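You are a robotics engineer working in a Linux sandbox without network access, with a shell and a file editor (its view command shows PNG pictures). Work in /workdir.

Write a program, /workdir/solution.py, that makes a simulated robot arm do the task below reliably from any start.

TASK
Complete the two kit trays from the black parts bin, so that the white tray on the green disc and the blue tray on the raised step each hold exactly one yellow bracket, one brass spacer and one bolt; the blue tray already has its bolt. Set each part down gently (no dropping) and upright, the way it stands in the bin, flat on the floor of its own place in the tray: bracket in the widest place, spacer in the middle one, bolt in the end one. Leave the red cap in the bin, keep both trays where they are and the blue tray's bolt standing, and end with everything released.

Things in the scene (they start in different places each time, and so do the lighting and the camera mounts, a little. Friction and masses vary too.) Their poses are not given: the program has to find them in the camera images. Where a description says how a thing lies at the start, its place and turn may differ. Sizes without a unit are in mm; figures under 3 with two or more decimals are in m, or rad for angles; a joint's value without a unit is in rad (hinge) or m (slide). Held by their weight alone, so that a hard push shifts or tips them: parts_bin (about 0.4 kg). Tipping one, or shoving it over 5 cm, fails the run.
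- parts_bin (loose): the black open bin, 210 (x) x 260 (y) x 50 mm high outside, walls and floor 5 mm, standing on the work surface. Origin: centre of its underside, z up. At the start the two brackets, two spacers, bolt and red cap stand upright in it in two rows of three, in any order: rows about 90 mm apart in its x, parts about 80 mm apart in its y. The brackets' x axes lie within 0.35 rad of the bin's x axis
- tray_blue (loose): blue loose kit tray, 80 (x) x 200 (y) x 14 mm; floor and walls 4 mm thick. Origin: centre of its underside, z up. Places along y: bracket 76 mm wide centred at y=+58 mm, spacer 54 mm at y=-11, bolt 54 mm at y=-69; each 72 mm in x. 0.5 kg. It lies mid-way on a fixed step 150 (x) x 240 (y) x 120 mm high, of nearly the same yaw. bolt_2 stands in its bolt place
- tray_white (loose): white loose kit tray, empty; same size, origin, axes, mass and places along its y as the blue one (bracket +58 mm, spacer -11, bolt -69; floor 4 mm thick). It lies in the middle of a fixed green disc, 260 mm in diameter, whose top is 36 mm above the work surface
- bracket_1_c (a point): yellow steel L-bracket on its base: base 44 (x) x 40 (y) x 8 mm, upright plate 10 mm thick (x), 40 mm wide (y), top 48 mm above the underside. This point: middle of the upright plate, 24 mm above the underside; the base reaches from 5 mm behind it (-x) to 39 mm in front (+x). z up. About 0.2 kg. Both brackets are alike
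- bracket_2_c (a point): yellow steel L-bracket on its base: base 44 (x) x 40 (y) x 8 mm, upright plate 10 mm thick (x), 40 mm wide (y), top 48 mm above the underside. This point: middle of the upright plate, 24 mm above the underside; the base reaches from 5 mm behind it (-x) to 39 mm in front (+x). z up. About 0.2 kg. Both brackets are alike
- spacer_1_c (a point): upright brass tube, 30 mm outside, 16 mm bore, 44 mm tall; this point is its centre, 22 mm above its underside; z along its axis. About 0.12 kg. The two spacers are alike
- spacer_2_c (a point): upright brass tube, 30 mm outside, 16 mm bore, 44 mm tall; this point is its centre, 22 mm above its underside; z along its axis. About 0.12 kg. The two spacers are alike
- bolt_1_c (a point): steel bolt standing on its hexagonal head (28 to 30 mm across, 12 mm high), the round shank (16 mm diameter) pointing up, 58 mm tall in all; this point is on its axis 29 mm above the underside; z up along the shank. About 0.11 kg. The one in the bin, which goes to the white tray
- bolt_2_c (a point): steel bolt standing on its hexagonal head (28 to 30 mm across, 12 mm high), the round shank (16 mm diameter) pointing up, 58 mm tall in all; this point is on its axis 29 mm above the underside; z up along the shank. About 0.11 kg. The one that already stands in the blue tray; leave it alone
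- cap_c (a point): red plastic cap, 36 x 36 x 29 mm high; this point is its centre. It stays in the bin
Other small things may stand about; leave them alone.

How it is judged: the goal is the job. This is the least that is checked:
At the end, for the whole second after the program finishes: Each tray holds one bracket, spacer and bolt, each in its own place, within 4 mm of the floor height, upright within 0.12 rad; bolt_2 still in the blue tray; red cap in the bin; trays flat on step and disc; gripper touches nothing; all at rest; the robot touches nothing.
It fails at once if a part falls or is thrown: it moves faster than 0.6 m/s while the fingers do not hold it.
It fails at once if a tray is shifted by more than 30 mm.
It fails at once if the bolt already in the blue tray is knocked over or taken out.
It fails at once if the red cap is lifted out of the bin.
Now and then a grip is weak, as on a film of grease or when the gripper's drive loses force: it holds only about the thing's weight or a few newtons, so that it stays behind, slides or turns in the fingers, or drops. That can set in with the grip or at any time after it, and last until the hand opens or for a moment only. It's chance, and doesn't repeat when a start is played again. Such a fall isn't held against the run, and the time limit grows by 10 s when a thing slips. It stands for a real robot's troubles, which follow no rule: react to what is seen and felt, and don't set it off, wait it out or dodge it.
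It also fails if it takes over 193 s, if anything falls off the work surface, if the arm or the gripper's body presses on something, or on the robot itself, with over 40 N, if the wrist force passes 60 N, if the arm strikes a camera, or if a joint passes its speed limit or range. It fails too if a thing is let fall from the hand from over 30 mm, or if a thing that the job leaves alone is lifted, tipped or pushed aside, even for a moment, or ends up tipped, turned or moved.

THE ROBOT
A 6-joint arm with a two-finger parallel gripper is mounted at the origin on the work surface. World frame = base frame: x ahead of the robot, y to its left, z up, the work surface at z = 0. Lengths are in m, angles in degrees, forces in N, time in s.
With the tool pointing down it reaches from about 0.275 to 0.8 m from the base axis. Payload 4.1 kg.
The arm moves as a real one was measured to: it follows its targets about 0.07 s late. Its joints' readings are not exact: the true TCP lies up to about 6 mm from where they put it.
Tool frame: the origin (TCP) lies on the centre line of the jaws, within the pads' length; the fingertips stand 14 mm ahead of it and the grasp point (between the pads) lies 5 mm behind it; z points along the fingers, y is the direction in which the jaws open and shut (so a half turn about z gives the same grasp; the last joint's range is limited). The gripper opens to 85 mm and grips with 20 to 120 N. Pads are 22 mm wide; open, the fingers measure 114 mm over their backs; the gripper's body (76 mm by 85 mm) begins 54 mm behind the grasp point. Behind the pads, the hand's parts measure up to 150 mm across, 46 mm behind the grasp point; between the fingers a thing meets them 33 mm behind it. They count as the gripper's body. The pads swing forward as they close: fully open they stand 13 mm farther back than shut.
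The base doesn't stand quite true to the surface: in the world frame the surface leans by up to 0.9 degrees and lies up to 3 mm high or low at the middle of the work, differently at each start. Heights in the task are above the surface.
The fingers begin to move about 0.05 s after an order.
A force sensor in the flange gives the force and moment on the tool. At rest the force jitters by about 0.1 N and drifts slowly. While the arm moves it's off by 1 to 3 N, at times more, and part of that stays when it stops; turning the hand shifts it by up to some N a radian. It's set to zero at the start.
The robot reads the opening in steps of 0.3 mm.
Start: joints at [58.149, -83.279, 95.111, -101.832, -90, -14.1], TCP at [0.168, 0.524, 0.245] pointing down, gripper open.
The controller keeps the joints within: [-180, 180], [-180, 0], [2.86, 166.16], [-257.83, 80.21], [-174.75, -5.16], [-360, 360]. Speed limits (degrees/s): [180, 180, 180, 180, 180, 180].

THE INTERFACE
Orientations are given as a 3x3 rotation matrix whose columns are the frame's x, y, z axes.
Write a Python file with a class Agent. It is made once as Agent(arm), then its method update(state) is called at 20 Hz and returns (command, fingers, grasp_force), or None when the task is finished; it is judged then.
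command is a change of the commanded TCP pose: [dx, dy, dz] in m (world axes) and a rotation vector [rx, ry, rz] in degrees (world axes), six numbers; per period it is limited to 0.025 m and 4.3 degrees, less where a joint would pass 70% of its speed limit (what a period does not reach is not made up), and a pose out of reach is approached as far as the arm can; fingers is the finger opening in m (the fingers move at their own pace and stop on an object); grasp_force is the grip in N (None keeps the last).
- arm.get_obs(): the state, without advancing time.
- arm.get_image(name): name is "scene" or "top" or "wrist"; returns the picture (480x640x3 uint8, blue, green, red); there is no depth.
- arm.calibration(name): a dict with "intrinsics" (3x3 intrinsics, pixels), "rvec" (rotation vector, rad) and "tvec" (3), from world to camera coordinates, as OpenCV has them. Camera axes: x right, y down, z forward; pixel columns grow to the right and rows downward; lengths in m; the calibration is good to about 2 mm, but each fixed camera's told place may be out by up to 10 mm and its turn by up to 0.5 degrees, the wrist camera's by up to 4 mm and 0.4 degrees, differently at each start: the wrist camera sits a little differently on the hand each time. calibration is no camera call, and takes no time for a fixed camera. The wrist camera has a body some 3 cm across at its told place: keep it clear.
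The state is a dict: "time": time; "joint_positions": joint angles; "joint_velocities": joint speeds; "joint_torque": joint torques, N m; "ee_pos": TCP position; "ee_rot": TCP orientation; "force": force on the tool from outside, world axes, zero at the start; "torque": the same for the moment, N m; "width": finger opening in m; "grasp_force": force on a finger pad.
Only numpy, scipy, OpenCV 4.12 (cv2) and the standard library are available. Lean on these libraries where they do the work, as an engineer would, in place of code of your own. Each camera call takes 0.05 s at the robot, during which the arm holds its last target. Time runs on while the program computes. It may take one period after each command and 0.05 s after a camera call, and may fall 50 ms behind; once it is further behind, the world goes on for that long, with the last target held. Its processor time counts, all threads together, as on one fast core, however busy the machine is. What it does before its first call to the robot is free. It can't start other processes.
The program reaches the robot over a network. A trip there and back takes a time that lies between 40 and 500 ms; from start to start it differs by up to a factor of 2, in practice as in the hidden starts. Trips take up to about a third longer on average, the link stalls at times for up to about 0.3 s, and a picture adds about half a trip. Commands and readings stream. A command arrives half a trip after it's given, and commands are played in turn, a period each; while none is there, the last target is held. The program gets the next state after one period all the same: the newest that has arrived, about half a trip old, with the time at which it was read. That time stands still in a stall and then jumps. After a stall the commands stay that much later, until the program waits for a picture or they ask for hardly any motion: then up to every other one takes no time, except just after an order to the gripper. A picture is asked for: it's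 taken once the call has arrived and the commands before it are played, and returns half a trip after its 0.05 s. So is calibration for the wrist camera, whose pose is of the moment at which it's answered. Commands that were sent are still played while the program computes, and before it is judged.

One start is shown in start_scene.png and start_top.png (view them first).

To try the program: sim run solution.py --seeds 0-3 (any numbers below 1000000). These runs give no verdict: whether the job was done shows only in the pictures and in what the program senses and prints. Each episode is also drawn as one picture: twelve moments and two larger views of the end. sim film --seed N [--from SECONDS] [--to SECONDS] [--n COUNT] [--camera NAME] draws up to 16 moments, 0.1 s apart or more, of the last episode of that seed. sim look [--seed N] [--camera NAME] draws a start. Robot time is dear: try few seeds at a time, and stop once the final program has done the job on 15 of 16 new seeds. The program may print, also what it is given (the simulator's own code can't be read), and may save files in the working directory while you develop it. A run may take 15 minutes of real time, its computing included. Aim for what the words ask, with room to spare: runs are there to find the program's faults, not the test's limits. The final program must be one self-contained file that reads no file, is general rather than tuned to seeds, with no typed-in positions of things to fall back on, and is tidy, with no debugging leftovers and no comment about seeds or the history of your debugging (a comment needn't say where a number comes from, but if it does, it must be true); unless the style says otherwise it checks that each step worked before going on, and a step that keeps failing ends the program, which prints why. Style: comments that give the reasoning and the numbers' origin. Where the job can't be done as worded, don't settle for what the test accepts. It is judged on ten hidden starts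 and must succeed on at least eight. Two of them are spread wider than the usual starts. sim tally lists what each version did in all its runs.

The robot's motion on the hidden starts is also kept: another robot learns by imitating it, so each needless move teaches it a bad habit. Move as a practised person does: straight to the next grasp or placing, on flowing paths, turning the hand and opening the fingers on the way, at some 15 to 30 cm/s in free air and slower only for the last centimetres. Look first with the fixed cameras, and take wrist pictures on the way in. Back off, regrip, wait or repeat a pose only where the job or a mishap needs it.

```bash
cd /workdir; ls -la; sim --help; nproc; python3 -c "import cv2,scipy,numpy;print(cv2.__version__,scipy.__version__,numpy.__version__)"
```

View /workdir/start_scene.png

View /workdir/start_top.png

```text
total 852
drwxr-xr-x  3 agent agent   4096 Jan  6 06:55 .
drwxr-xr-x 23 root  root    4096 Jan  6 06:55 ..
drwxr-xr-x  2 agent agent   4096 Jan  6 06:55 pics
-rw-r--r--  1 agent agent 448757 Jan  1  1970 start_scene.png
-rw-r--r--  1 agent agent 408711 Jan  1  1970 start_top.png
usage: sim [-h] {run,look,film,tally} ...

positional arguments:
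  {run,look,film,tally}

options:
  -h, --help            show this help message and exit
4
4.12.0 1.16.1 2.3.5
```

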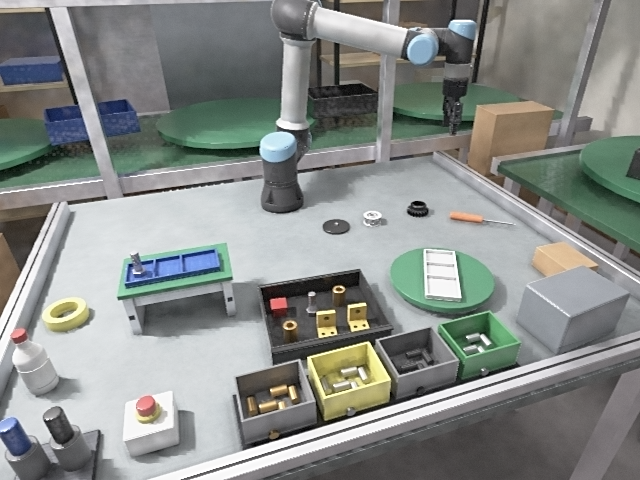

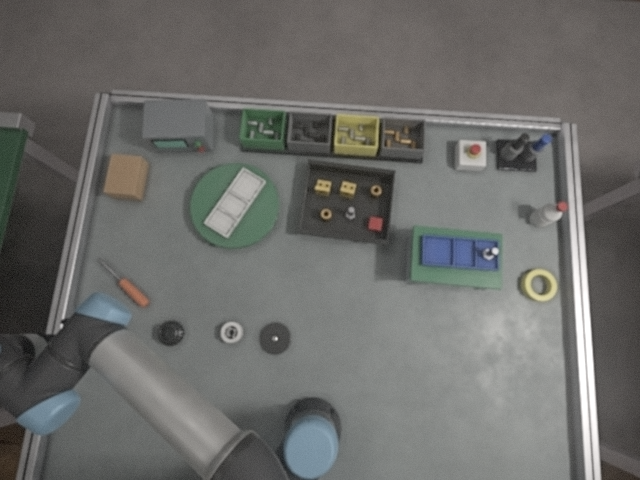

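```bash
cd /workdir; for c in run look film tally; do sim $c --help; done; ls pics; which sim; file $(which sim); python3 -c "import matplotlib" 
```

```text
usage: sim run [-h] [--seeds SEEDS] [--film] program

positional arguments:
  program

options:
  -h, --help     show this help message and exit
  --seeds SEEDS
  --film
usage: sim look [-h] [--seed SEED] [--camera CAMERA]

options:
  -h, --help       show this help message and exit
  --seed SEED
  --camera CAMERA
usage: sim film [-h] [--seed SEED] [--from START] [--to STOP] [--n N]
                [--camera CAMERA]

options:
  -h, --help       show this help message and exit
  --seed SEED
  --from START
  --to STOP
  --n N
  --camera CAMERA
usage: sim tally [-h] [program]

positional arguments:
  program

options:
  -h, --help  show this help message and exit
/bin/sim
bash: file: command not found
Traceback (most recent call last):
  File "<string>", line 1, in <module>
    import matplotlib
ModuleNotFoundError: No module named 'matplotlib'
```

```bash
cd /workdir; time sim look --seed 1; sim look --seed 1 --camera wrist; sim look --seed 2 --camera top; ls -la pics
```

```text
picture: /workdir/pics/look_1.png
picture: /workdir/pics/look_2.png
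picture: /workdir/pics/look_3.png
total 1228
drwxr-xr-x 2 agent agent   4096 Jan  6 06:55 .
drwxr-xr-x 3 agent agent   4096 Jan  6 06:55 ..
-rw-r--r-- 1 agent agent 449290 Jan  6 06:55 look_1.png
-rw-r--r-- 1 agent agent 371490 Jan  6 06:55 look_2.png
-rw-r--r-- 1 agent agent 423208 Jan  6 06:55 look_3.png

real	0m2.147s
user	0m0.023s
sys	0m0.008s
```

View /workdir/pics/look_1.png

View /workdir/pics/look_2.png

View /workdir/pics/look_3.png

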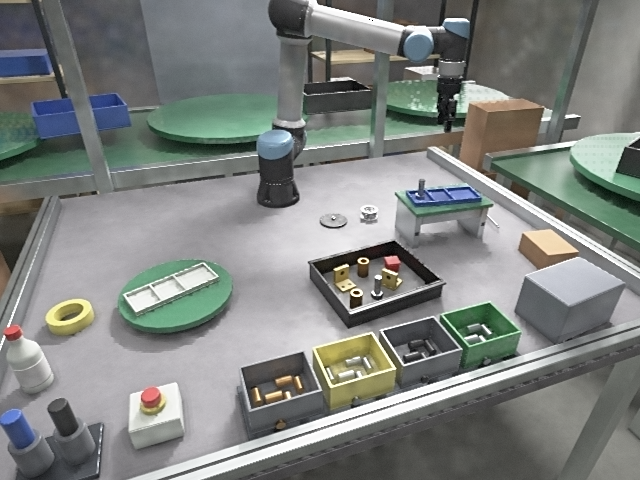

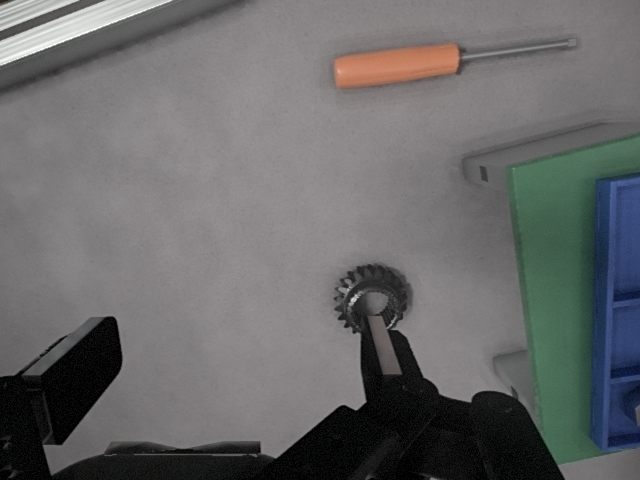

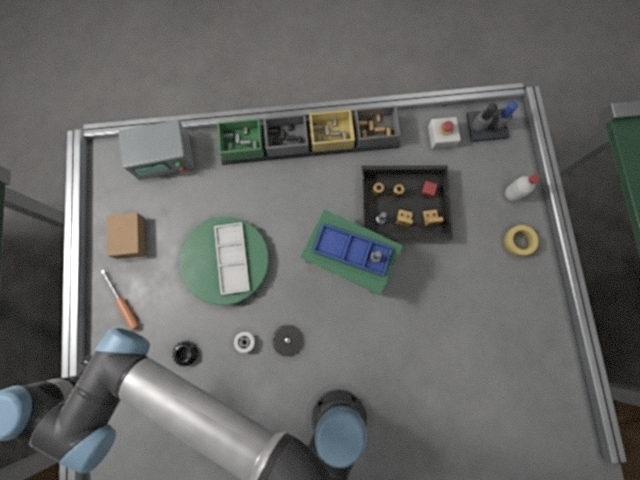

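```bash
cd /workdir; mkdir -p data; for s in $(seq 0 23); do for c in top scene; do p=$(sim look --seed $s --camera $c | awk '{print $2}'); mv $p data/look_${c}_$s.png; done; done
python3 -c "
import cv2,numpy as np
for k in range(2):
  ims=[cv2.imread(f'data/look_top_{s}.png')[60:440,40:620] for s in range(12*k,12*k+12)]
  cv2.imwrite(f'pics/m{k}.png',np.vstack([np.hstack(ims[i*3:i*3+3]) for i in range(4)]))
"
```

View /workdir/pics/m0.png

View /workdir/pics/m1.png

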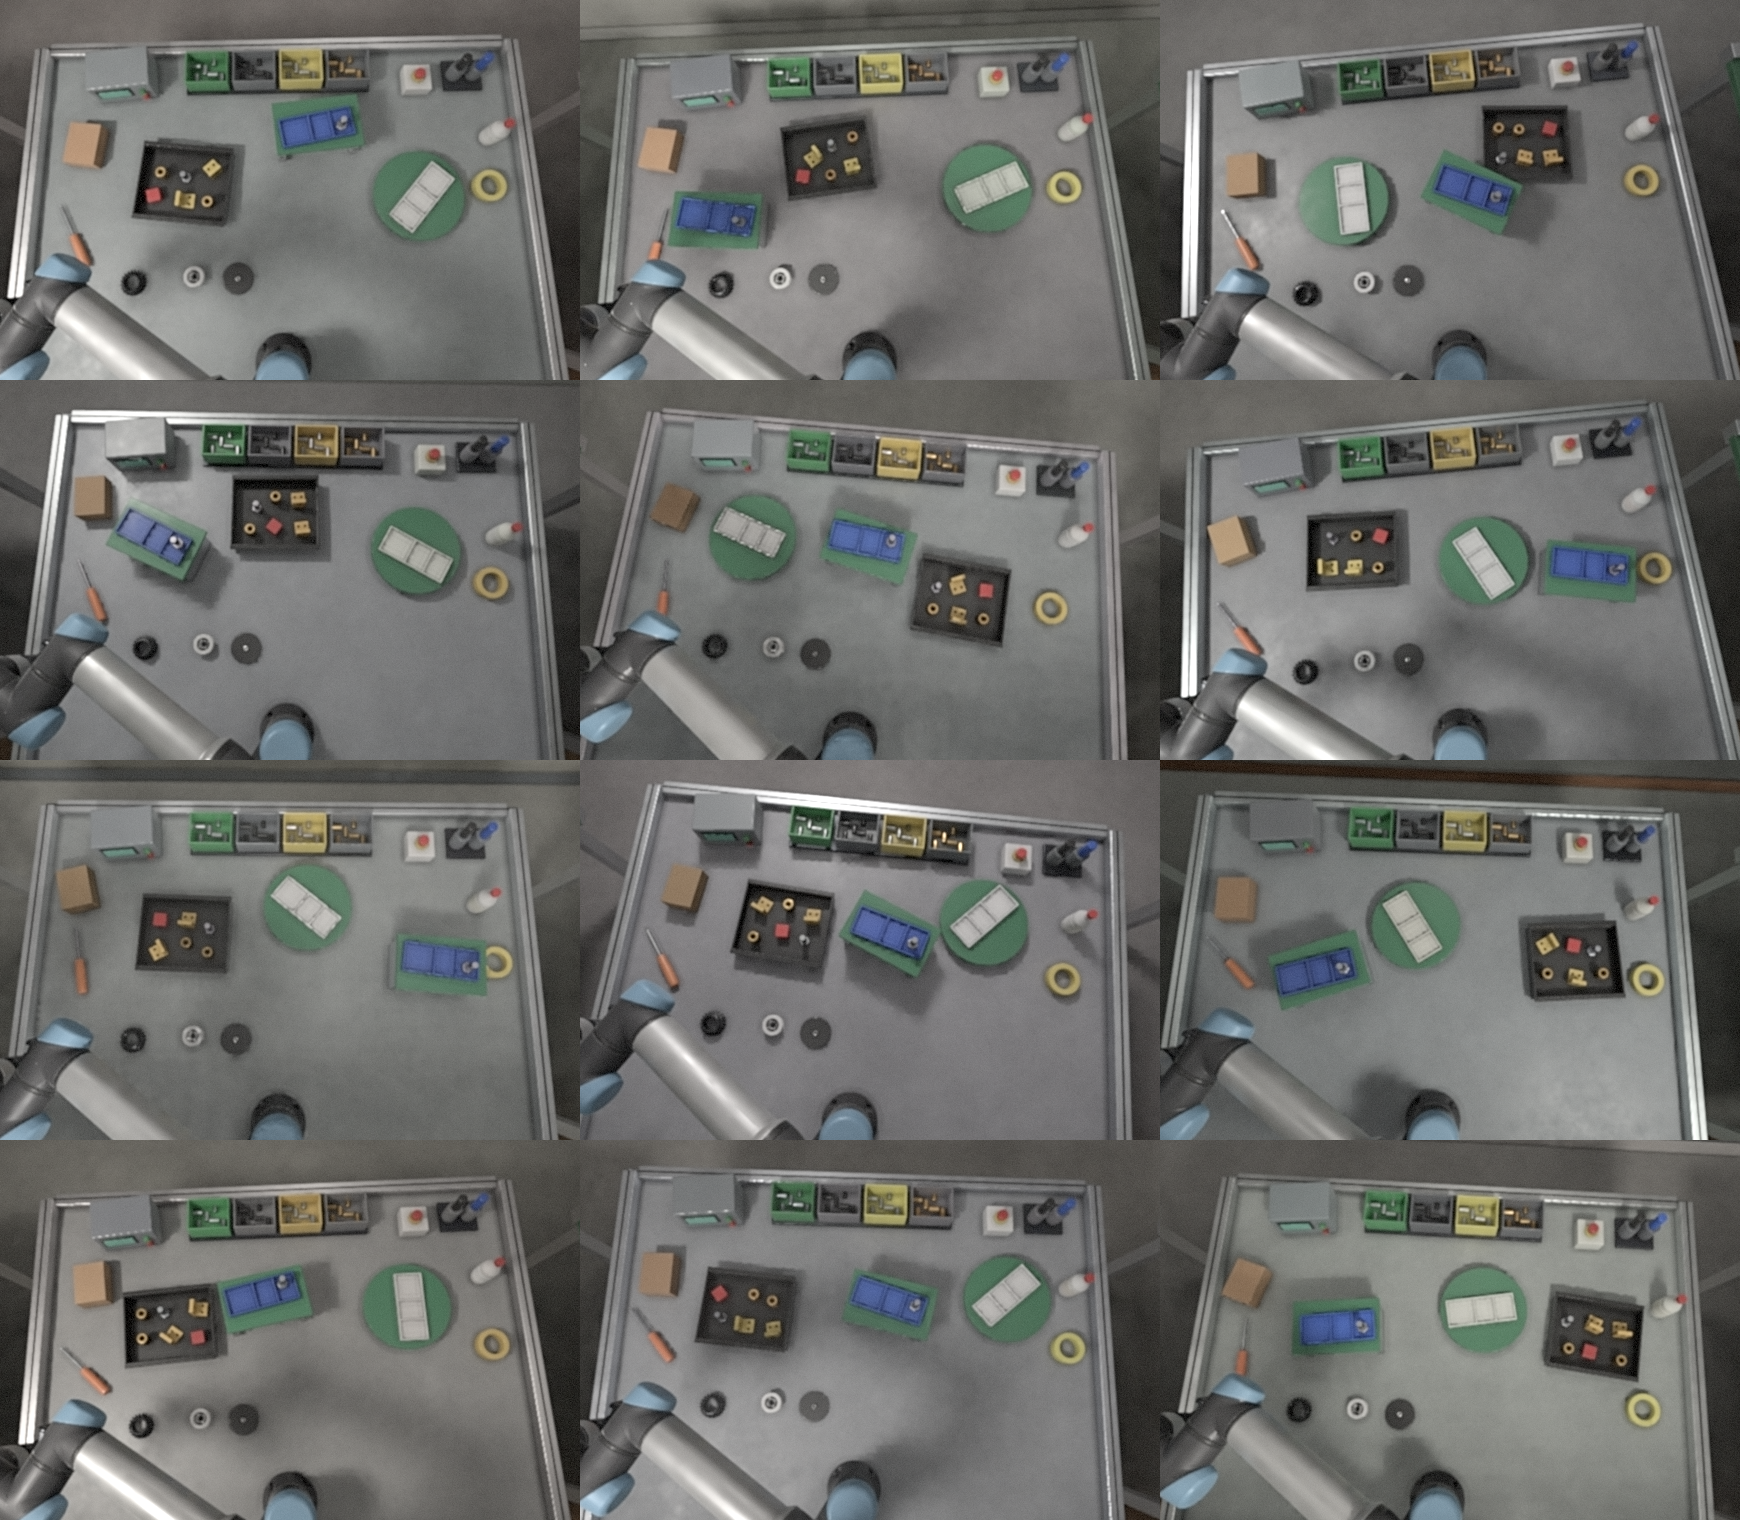

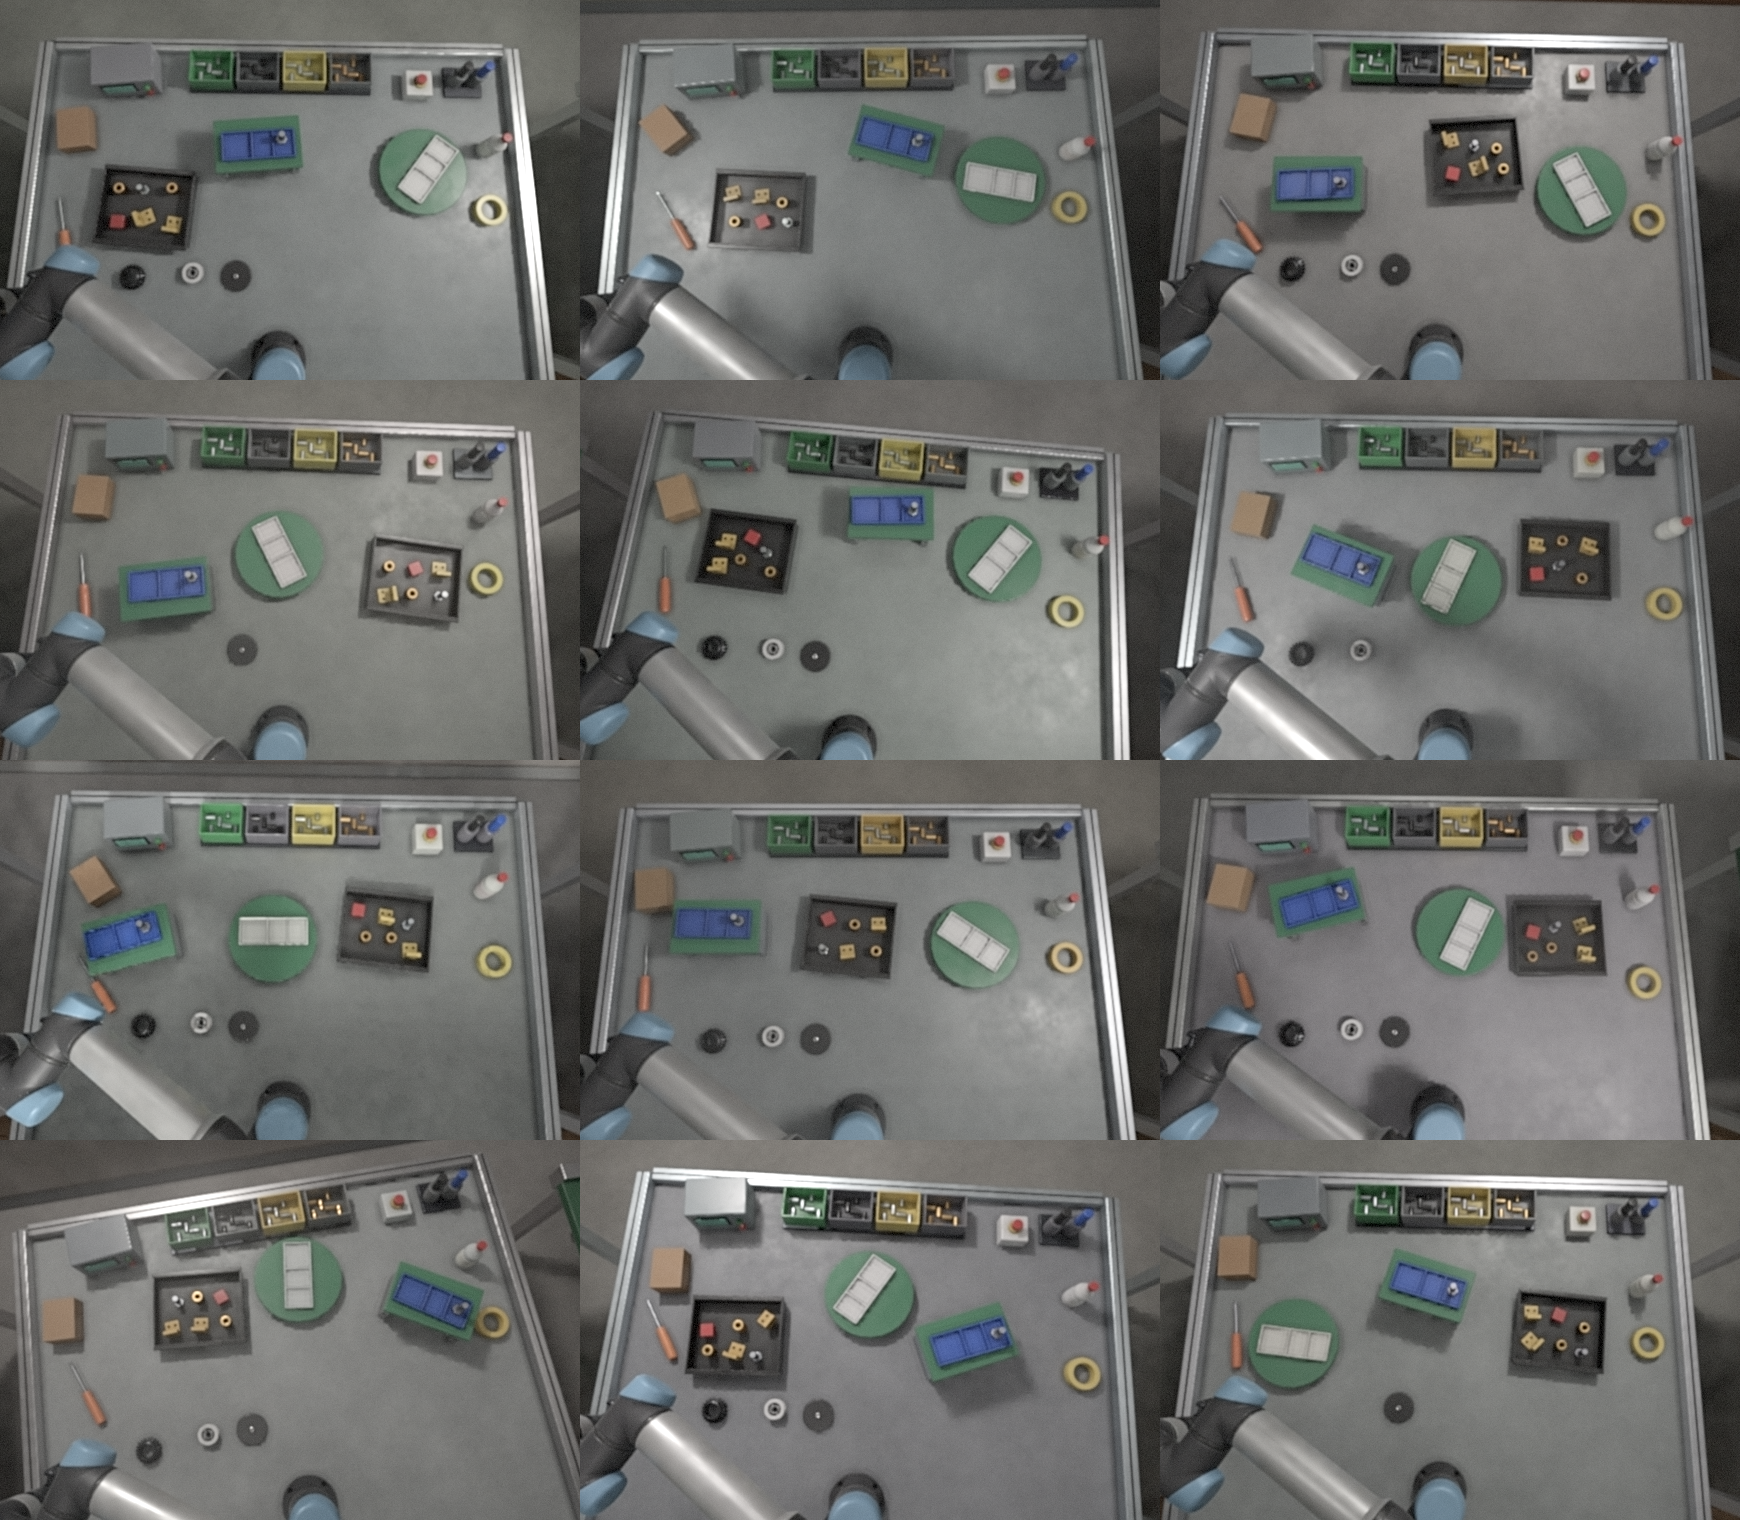

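```bash
cd /workdir; cat > probe0.py <<'E'
import pickle, time, numpy as np, os, hashlib
class Agent:
    def __init__(s, arm):
        s.arm=arm
    def update(s, st):
        a=s.arm; d={'state':st}
        for n in ('top','scene','wrist'):
            t0=a.get_obs()['time']
            d[n]=a.get_image(n); t1=a.get_obs()['time']; d[n+'_cal']=a.calibration(n)
            print(n,t0,t1,a.get_obs()['time'])
        k=len([f for f in os.listdir('data') if f.startswith('start_')])
        pickle.dump(d,open(f'data/start_{k}_{os.getpid()}.pkl','wb'))
        print({k:v for k,v in d.items() if k.endswith('cal') or k=='state'})
        return None
E
time sim run probe0.py --seeds 0-1; ls data/*.pkl
```

```text
seed 0: ran (1.87 s)
  peaks (forces smoothed over 0.04 s; joint_speed as a share of its limit): {'wrist_N': 0.02, 'joint_speed': 0.0}
  printed:
    top 0.0 0.125 0.125
    scene 0.125 0.2667 0.2667
    wrist 0.2667 0.45 0.5333
    {'state': {'time': 0.0, 'joint_positions': array([  58.14742398,  -83.28010307,   95.11420256, -101.8308722 ,
            -90.00021046,  -14.105075  ]), 'joint_velocities': array([ 0.10667076, -0.06212796, -0.23663996, -0.05636371, -0.20616882,
           -0.01268031]), 'joint_torque': array([ 1.87805080e-02, -2.79998464e+01, -2.26742367e+01, -2.57829498e+00,
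           -2.14312230e-02,  2.20696343e-02]), 'ee_pos': array([0.16766635, 0.52377818, 0.24528384]), 'ee_rot': array([[ 3.04822759e-01,  9.52409095e-01, -2.66055941e-05],
           [ 9.52409094e-01, -3.04822760e-01, -4.97829551e-05],
           [-5.55237299e-05, -1.01644320e-05, -9.99999998e-01]]), 'force': array([0., 0., 0.]), 'torque': array([-7.27759430e-05, -1.02398077e-03,  6.19416616e-04]), 'grasp_force': 0.0, 'width': 0.085525}, 'top_cal': {'intrinsics': array([[423.40233909,   0.        , 324.31238091],
           [  0.        , 423.40233909, 235.75714687],
           [  0.        ,   0.        ,   1.        ]]), 'rvec': array([ 2.07773447, -2.14023568,  0.21008746]), 'tvec': array([6.32566948e-04, 5.11292858e-01, 1.15386689e+00])}, 'scene_cal': {'intrinsics': array([[433.36902841,   0.        , 328.11136679],
           [  0.        , 433.36902841, 240.3912372 ],
           [  0.        ,   0.        ,   1.        ]]), 'rvec': array([ 1.80834003,  1.31164772, -0.69392134]), 'tvec': array([-0.15646358, -0.15543979,  1.53575538])}, 'wrist_cal': {'intrinsics': array([[405.1157133 ,   0.        , 316.8361001 ],
           [  0.        , 405.1157133 , 243.45740112],
           [  0.        ,   0.        ,   1.        ]]), 'rvec': array([-2.82503737,  0.44201663,  0.06366889]), 'tvec': array([-0.02386943,  0.49007493,  0.53255405])}}
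seed 1: ran (1.79 s)
  peaks (forces smoothed over 0.04 s; joint_speed as a share of its limit): {'wrist_N': 0.03, 'joint_speed': 0.0}
  printed:
    top 0.0 0.1083 0.1083
    scene 0.1083 0.25 0.25
    wrist 0.25 0.3917 0.4667
    {'state': {'time': 0.0, 'joint_positions': array([  58.15017418,  -83.27872797,   95.11145236, -101.83293484,
            -89.99952291,  -14.09957461]), 'joint_velocities': array([-0.05042761,  0.06035916, -0.23324622,  0.07020846,  0.20287617,
            0.16076925]), 'joint_torque': array([ -0.35291686, -27.51423372, -22.72693783,  -2.59291101,
             0.03065038,   0.05133362]), 'ee_pos': array([0.16765314, 0.52381134, 0.24529786]), 'ee_rot': array([[ 3.04868475e-01,  9.52394463e-01, -5.13473287e-06],
           [ 9.52394463e-01, -3.04868475e-01,  7.51415114e-06],
           [ 5.59101776e-06, -7.18111895e-06, -1.00000000e+00]]), 'force': array([0., 0., 0.]), 'torque': array([0.01186852, 0.00791189, 0.00447219]), 'grasp_force': 0.0, 'width': 0.085525}, 'top_cal': {'intrinsics': array([[423.40233909,   0.        , 324.31238091],
           [  0.        , 423.40233909, 235.75714687],
           [  0.        ,   0.        ,   1.        ]]), 'rvec': array([ 2.06773848, -2.15500737,  0.20750584]), 'tvec': array([0.02700242, 0.50255741, 1.17490234])}, 'scene_cal': {'intrinsics': array([[433.36902841,   0.        , 328.11136679],
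           [  0.        , 433.36902841, 240.3912372 ],
           [  0.        ,   0.        ,   1.        ]]), 'rvec': array([ 1.79822909,  1.26288699, -0.70797459]), 'tvec': array([-0.1761259 , -0.15057121,  1.52432031])}, 'wrist_cal': {'intrinsics': array([[405.1157133 ,   0.        , 316.8361001 ],
           [  0.        , 405.1157133 , 243.45740112],
           [  0.        ,   0.        ,   1.        ]]), 'rvec': array([-2.82503754,  0.44201646,  0.06366894]), 'tvec': array([-0.02386683,  0.4900749 ,  0.5325553 ])}}
2 run
data/start_0_3410.pkl
data/start_1_3409.pkl

real	0m3.152s
user	0m0.028s
sys	0m0.004s
```

```bash
cd /workdir; python3 -c "
import pickle,glob,cv2,numpy as np
np.set_printoptions(precision=4,suppress=True)
for f in sorted(glob.glob('data/start_*.pkl')):
  d=pickle.load(open(f,'rb')); s=d['state']
  for n in ('top','scene','wrist'):
    c=d[n+'_cal'];R=cv2.Rodrigues(c['rvec'])[0];p=-R.T@c['tvec'];print(n,p,R[2])
  print(s['ee_rot'].T@(p-s['ee_pos']));print(s['ee_rot'].T@R.T)
  print(np.abs(d['top'].astype(int)-cv2.imread('data/look_top_%s.png'%f.split('_')[1])).mean())
"; ls pics
```

```text
top [0.2565 0.0032 1.2522] [ 0.2012  0.0025 -0.9795]
scene [ 1.3594 -0.3112  0.6575] [-0.8043  0.2957 -0.5154]
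wrist [0.2122 0.5831 0.3733] [-0.086  -0.2676 -0.9597]
[ 0.07    0.0244 -0.128 ]
[[-0.0006 -0.9597 -0.2811]
 [ 1.     -0.0006 -0.0003]
 [ 0.0002 -0.2811  0.9597]]
25.987291666666668
top [ 0.2637 -0.0202  1.234 ] [ 0.205   0.0047 -0.9788]
scene [ 1.3469 -0.2975  0.7103] [-0.7919  0.2739 -0.5459]
wrist [0.2122 0.5831 0.3733] [-0.086  -0.2676 -0.9597]
[ 0.07    0.0243 -0.128 ]
[[-0.0007 -0.9597 -0.2811]
 [ 1.     -0.0006 -0.0004]
 [ 0.0002 -0.2811  0.9597]]
25.981827256944445
look_1.png
look_2.png
look_3.png
m0.png
m1.png
```

```bash
cd /workdir; sed -i '/print/d' probe0.py; sim run probe0.py --seeds 2-23 | tail -3; cat > sortd.py <<'E'
import pickle,glob,cv2,numpy as np,os
L={s:cv2.resize(cv2.imread(f'data/look_top_{s}.png'),(160,120),interpolation=cv2.INTER_AREA).astype(float) for s in range(24)}
for f in glob.glob('data/start_*.pkl'):
  d=pickle.load(open(f,'rb')); im=cv2.resize(d['top'],(160,120),interpolation=cv2.INTER_AREA)
  e={s:np.abs(im-l).mean() for s,l in L.items()}; s=min(e,key=e.get); print(s,round(e[s],1),end='; '); os.rename(f,f'data/s{s}.pkl')
E
python3 sortd.py
python3 -c "
import pickle,cv2,numpy as np
def rect(d,z,res=0.001):
  c=d['top_cal'];R=cv2.Rodrigues(c['rvec'])[0];K=c['intrinsics']
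  A=np.array([[0,-res,0.9],[-res,0,0.7],[0,0,z],[0,0,1]]);H=K@np.c_[R,c['tvec']]@A
  return cv2.warpPerspective(d['top'],H,(1400,700),flags=cv2.INTER_CUBIC|cv2.WARP_INVERSE_MAP)
cv2.imwrite('pics/m0.png',np.vstack([rect(pickle.load(open(f'data/s{s}.pkl','rb')),0.03) for s in (2,9)]))
"
```

View /workdir/pics/m0.png

```text
seed 23: ran (1.9 s)
  peaks (forces smoothed over 0.04 s; joint_speed as a share of its limit): {'wrist_N': 0.02, 'joint_speed': 0.0}
22 run
6 0.6; 16 0.6; 22 0.6; 17 0.6; 15 0.6; 14 0.6; 21 0.6; 19 0.6; 1 0.6; 11 0.6; 7 0.6; 4 0.6; 13 0.7; 8 0.6; 9 0.6; 20 0.6; 5 0.6; 18 0.6; 3 0.6; 0 0.6; 12 0.6; 10 0.6; 23 0.6; 2 0.6;
```

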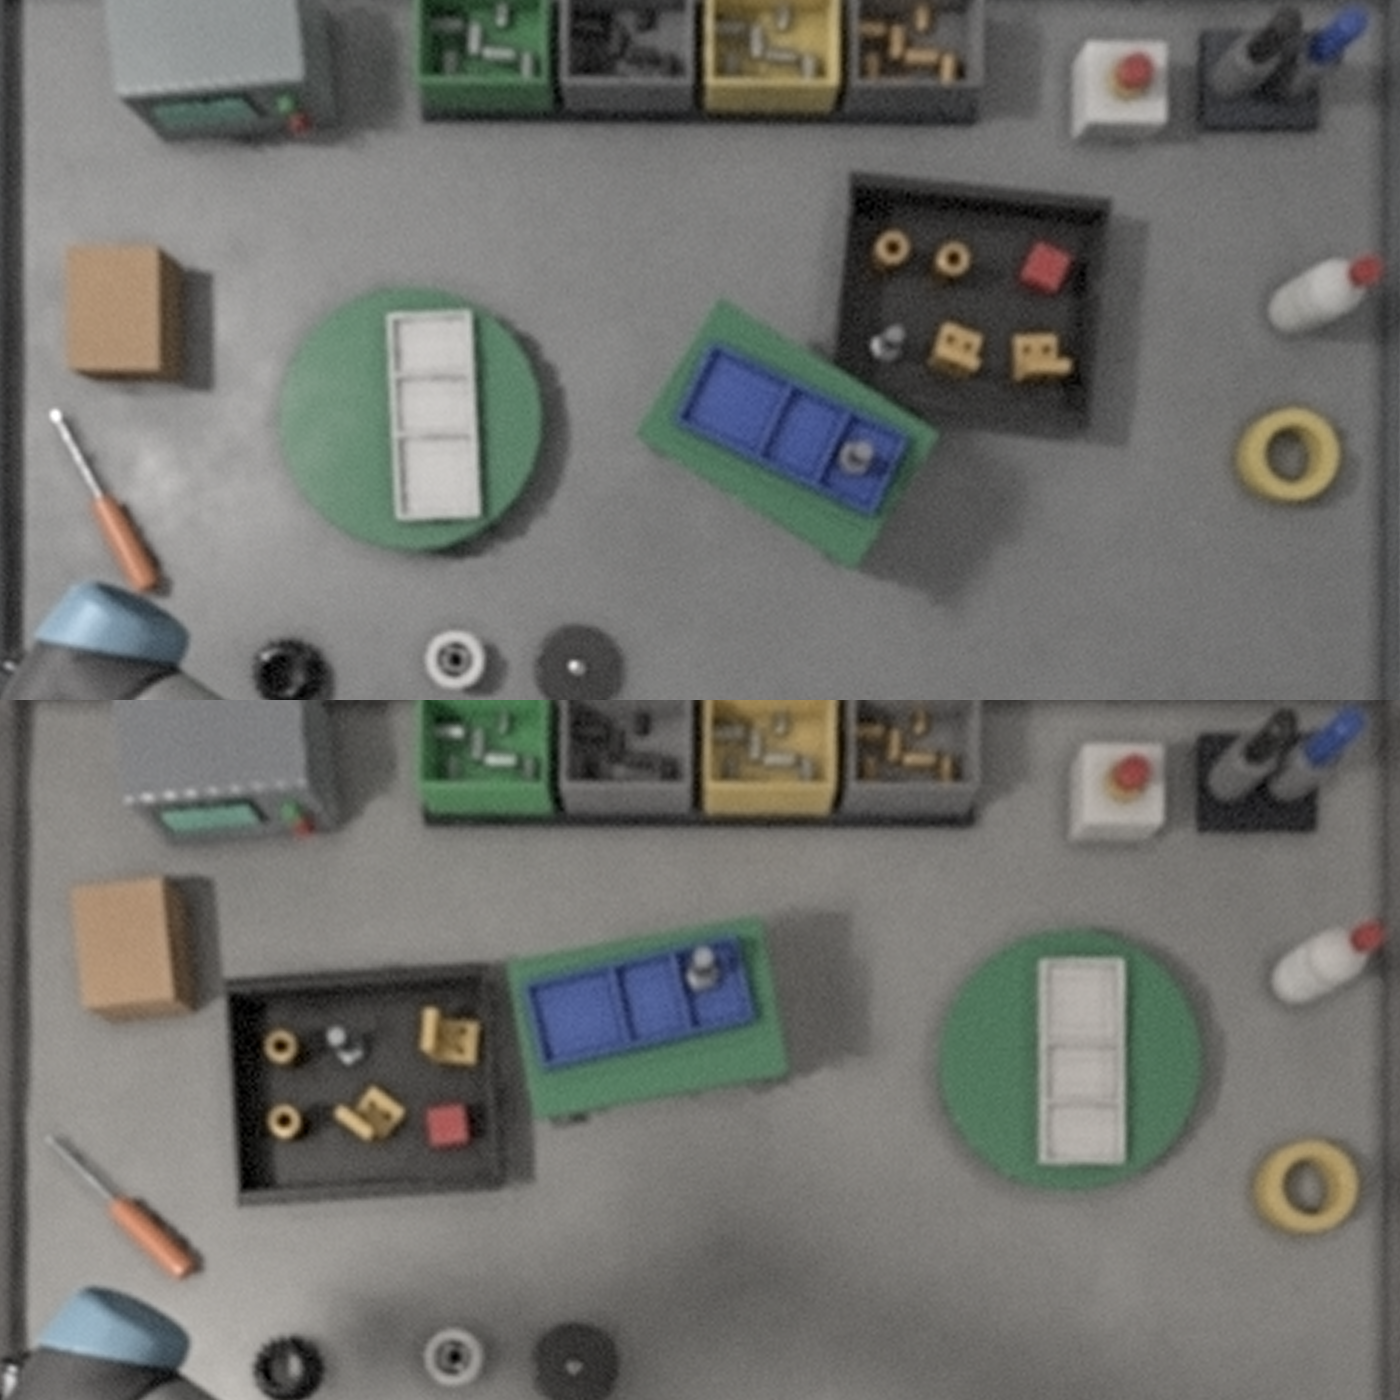

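```bash
cd /workdir; python3 -c "
import pickle,cv2,numpy as np
exec(open('/dev/stdin').read()) if 0 else None
rows=[]
for s in range(24):
  d=pickle.load(open(f'data/s{s}.pkl','rb'));im=d['top']
  b=cv2.GaussianBlur(im,(0,0),1).astype(int)
  red=((b[...,2]-b[...,1])>50)&(b[...,1]-b[...,0]<15); red[:175]=0; red[:,540:]=0; red[290:]=0
  n,l,st,c=cv2.connectedComponentsWithStats(red.astype(np.uint8)); i=1+np.argmax(st[1:,4]); 
  g=cv2.blur((b.max(2)<75).astype(np.float32),(70,60)); m=np.zeros_like(g); x,y=c[i].astype(int); m[y-30:y+30,x-45:x+45]=1; y,x=np.unravel_index((g*m).argmax(),g.shape)
  rows.append(cv2.resize(im[y-50:y+50,x-55:x+55],None,fx=3,fy=3,interpolation=cv2.INTER_CUBIC))
cv2.imwrite('pics/m0.png',np.vstack([np.hstack(rows[i*6:i*6+6]) for i in range(4)]))
"
```

View /workdir/pics/m0.png

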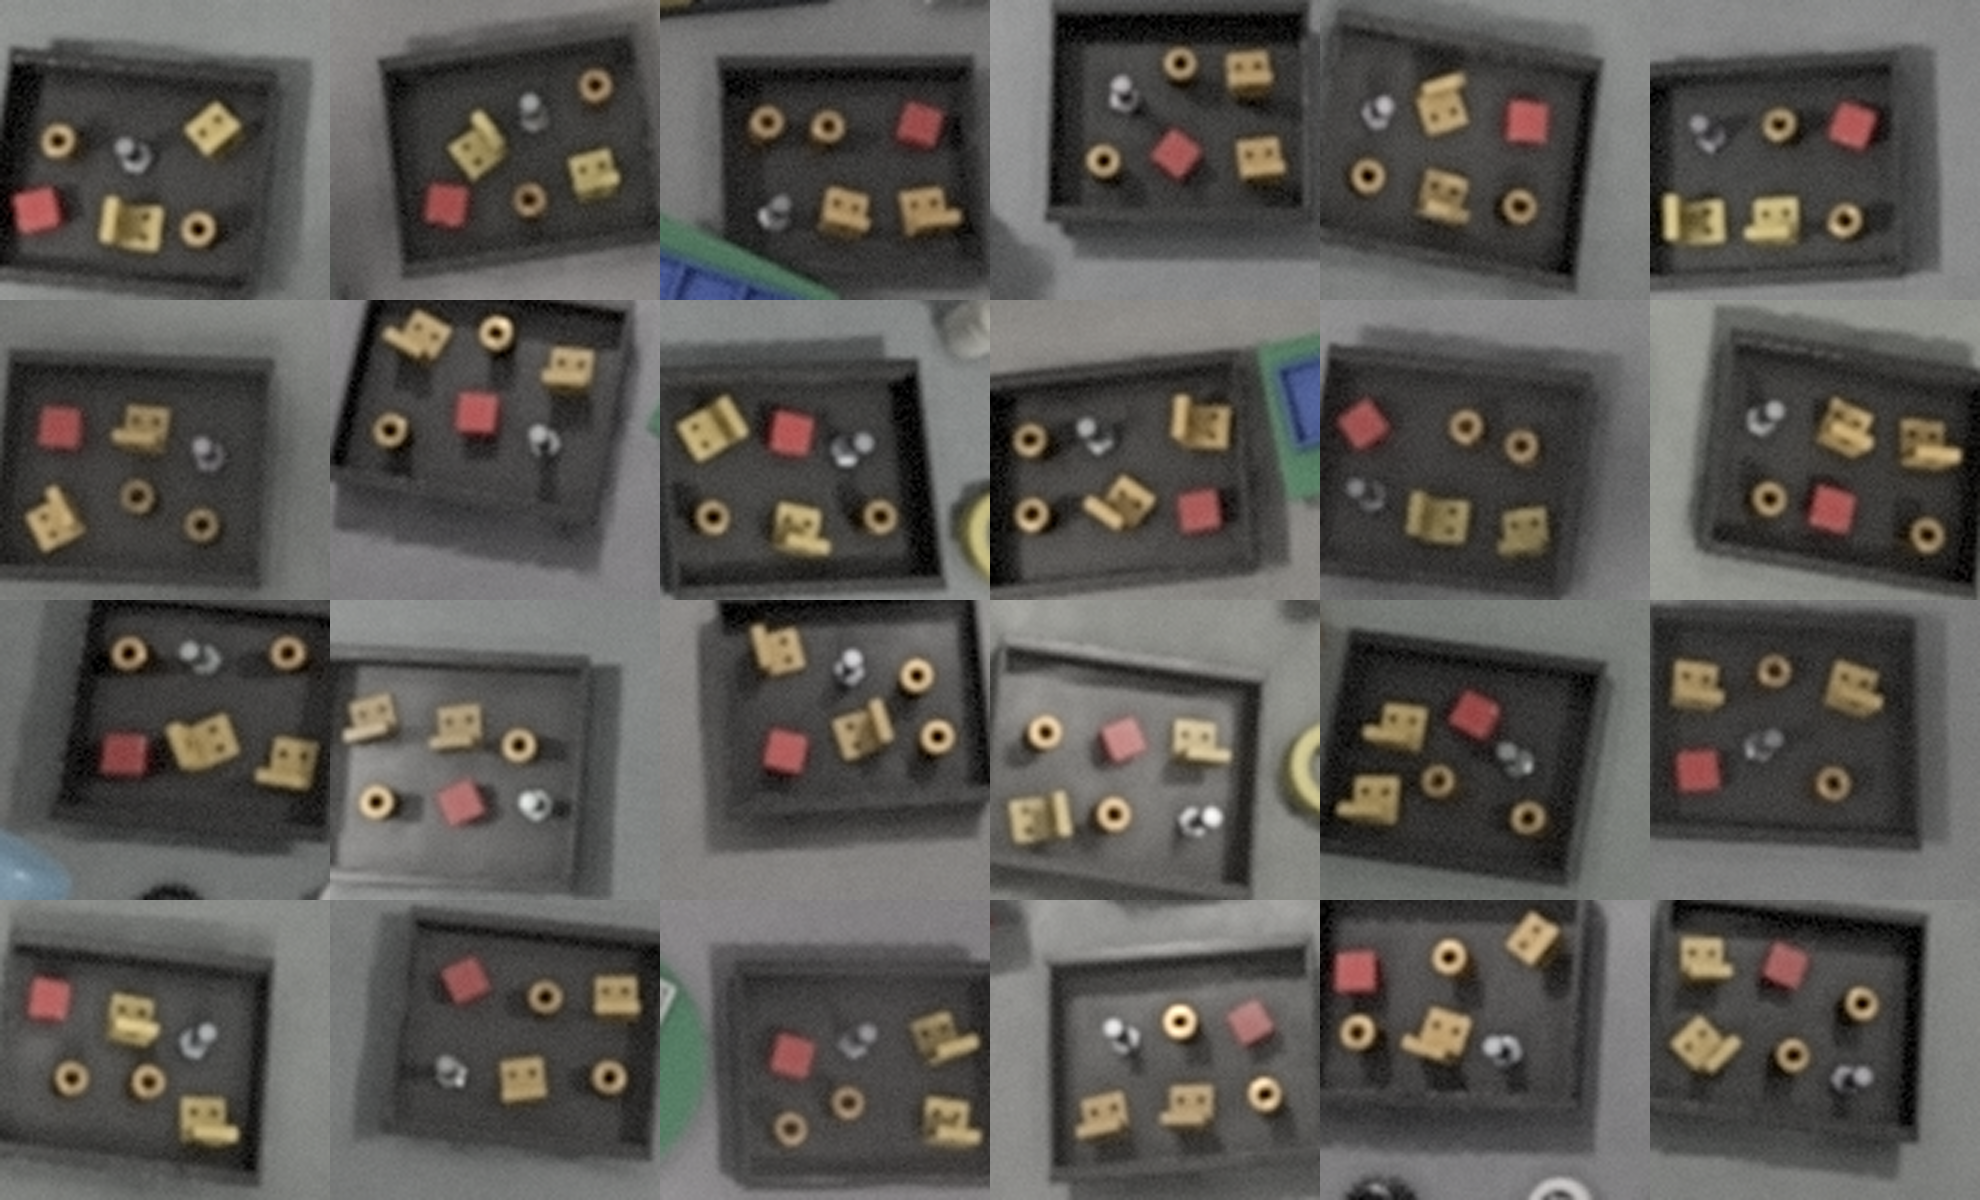

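```bash
cd /workdir; python3 -c "
import pickle,cv2,numpy as np
rows=[]
for s in range(12):
  d=pickle.load(open(f'data/s{s}.pkl','rb'));im=d['wrist'][270:]
  rows.append((255*(im/255.)**0.55).astype(np.uint8))
cv2.imwrite('pics/m0.png',np.vstack([np.hstack(rows[i*3:i*3+3]) for i in range(4)]))
"
```

View /workdir/pics/m0.png

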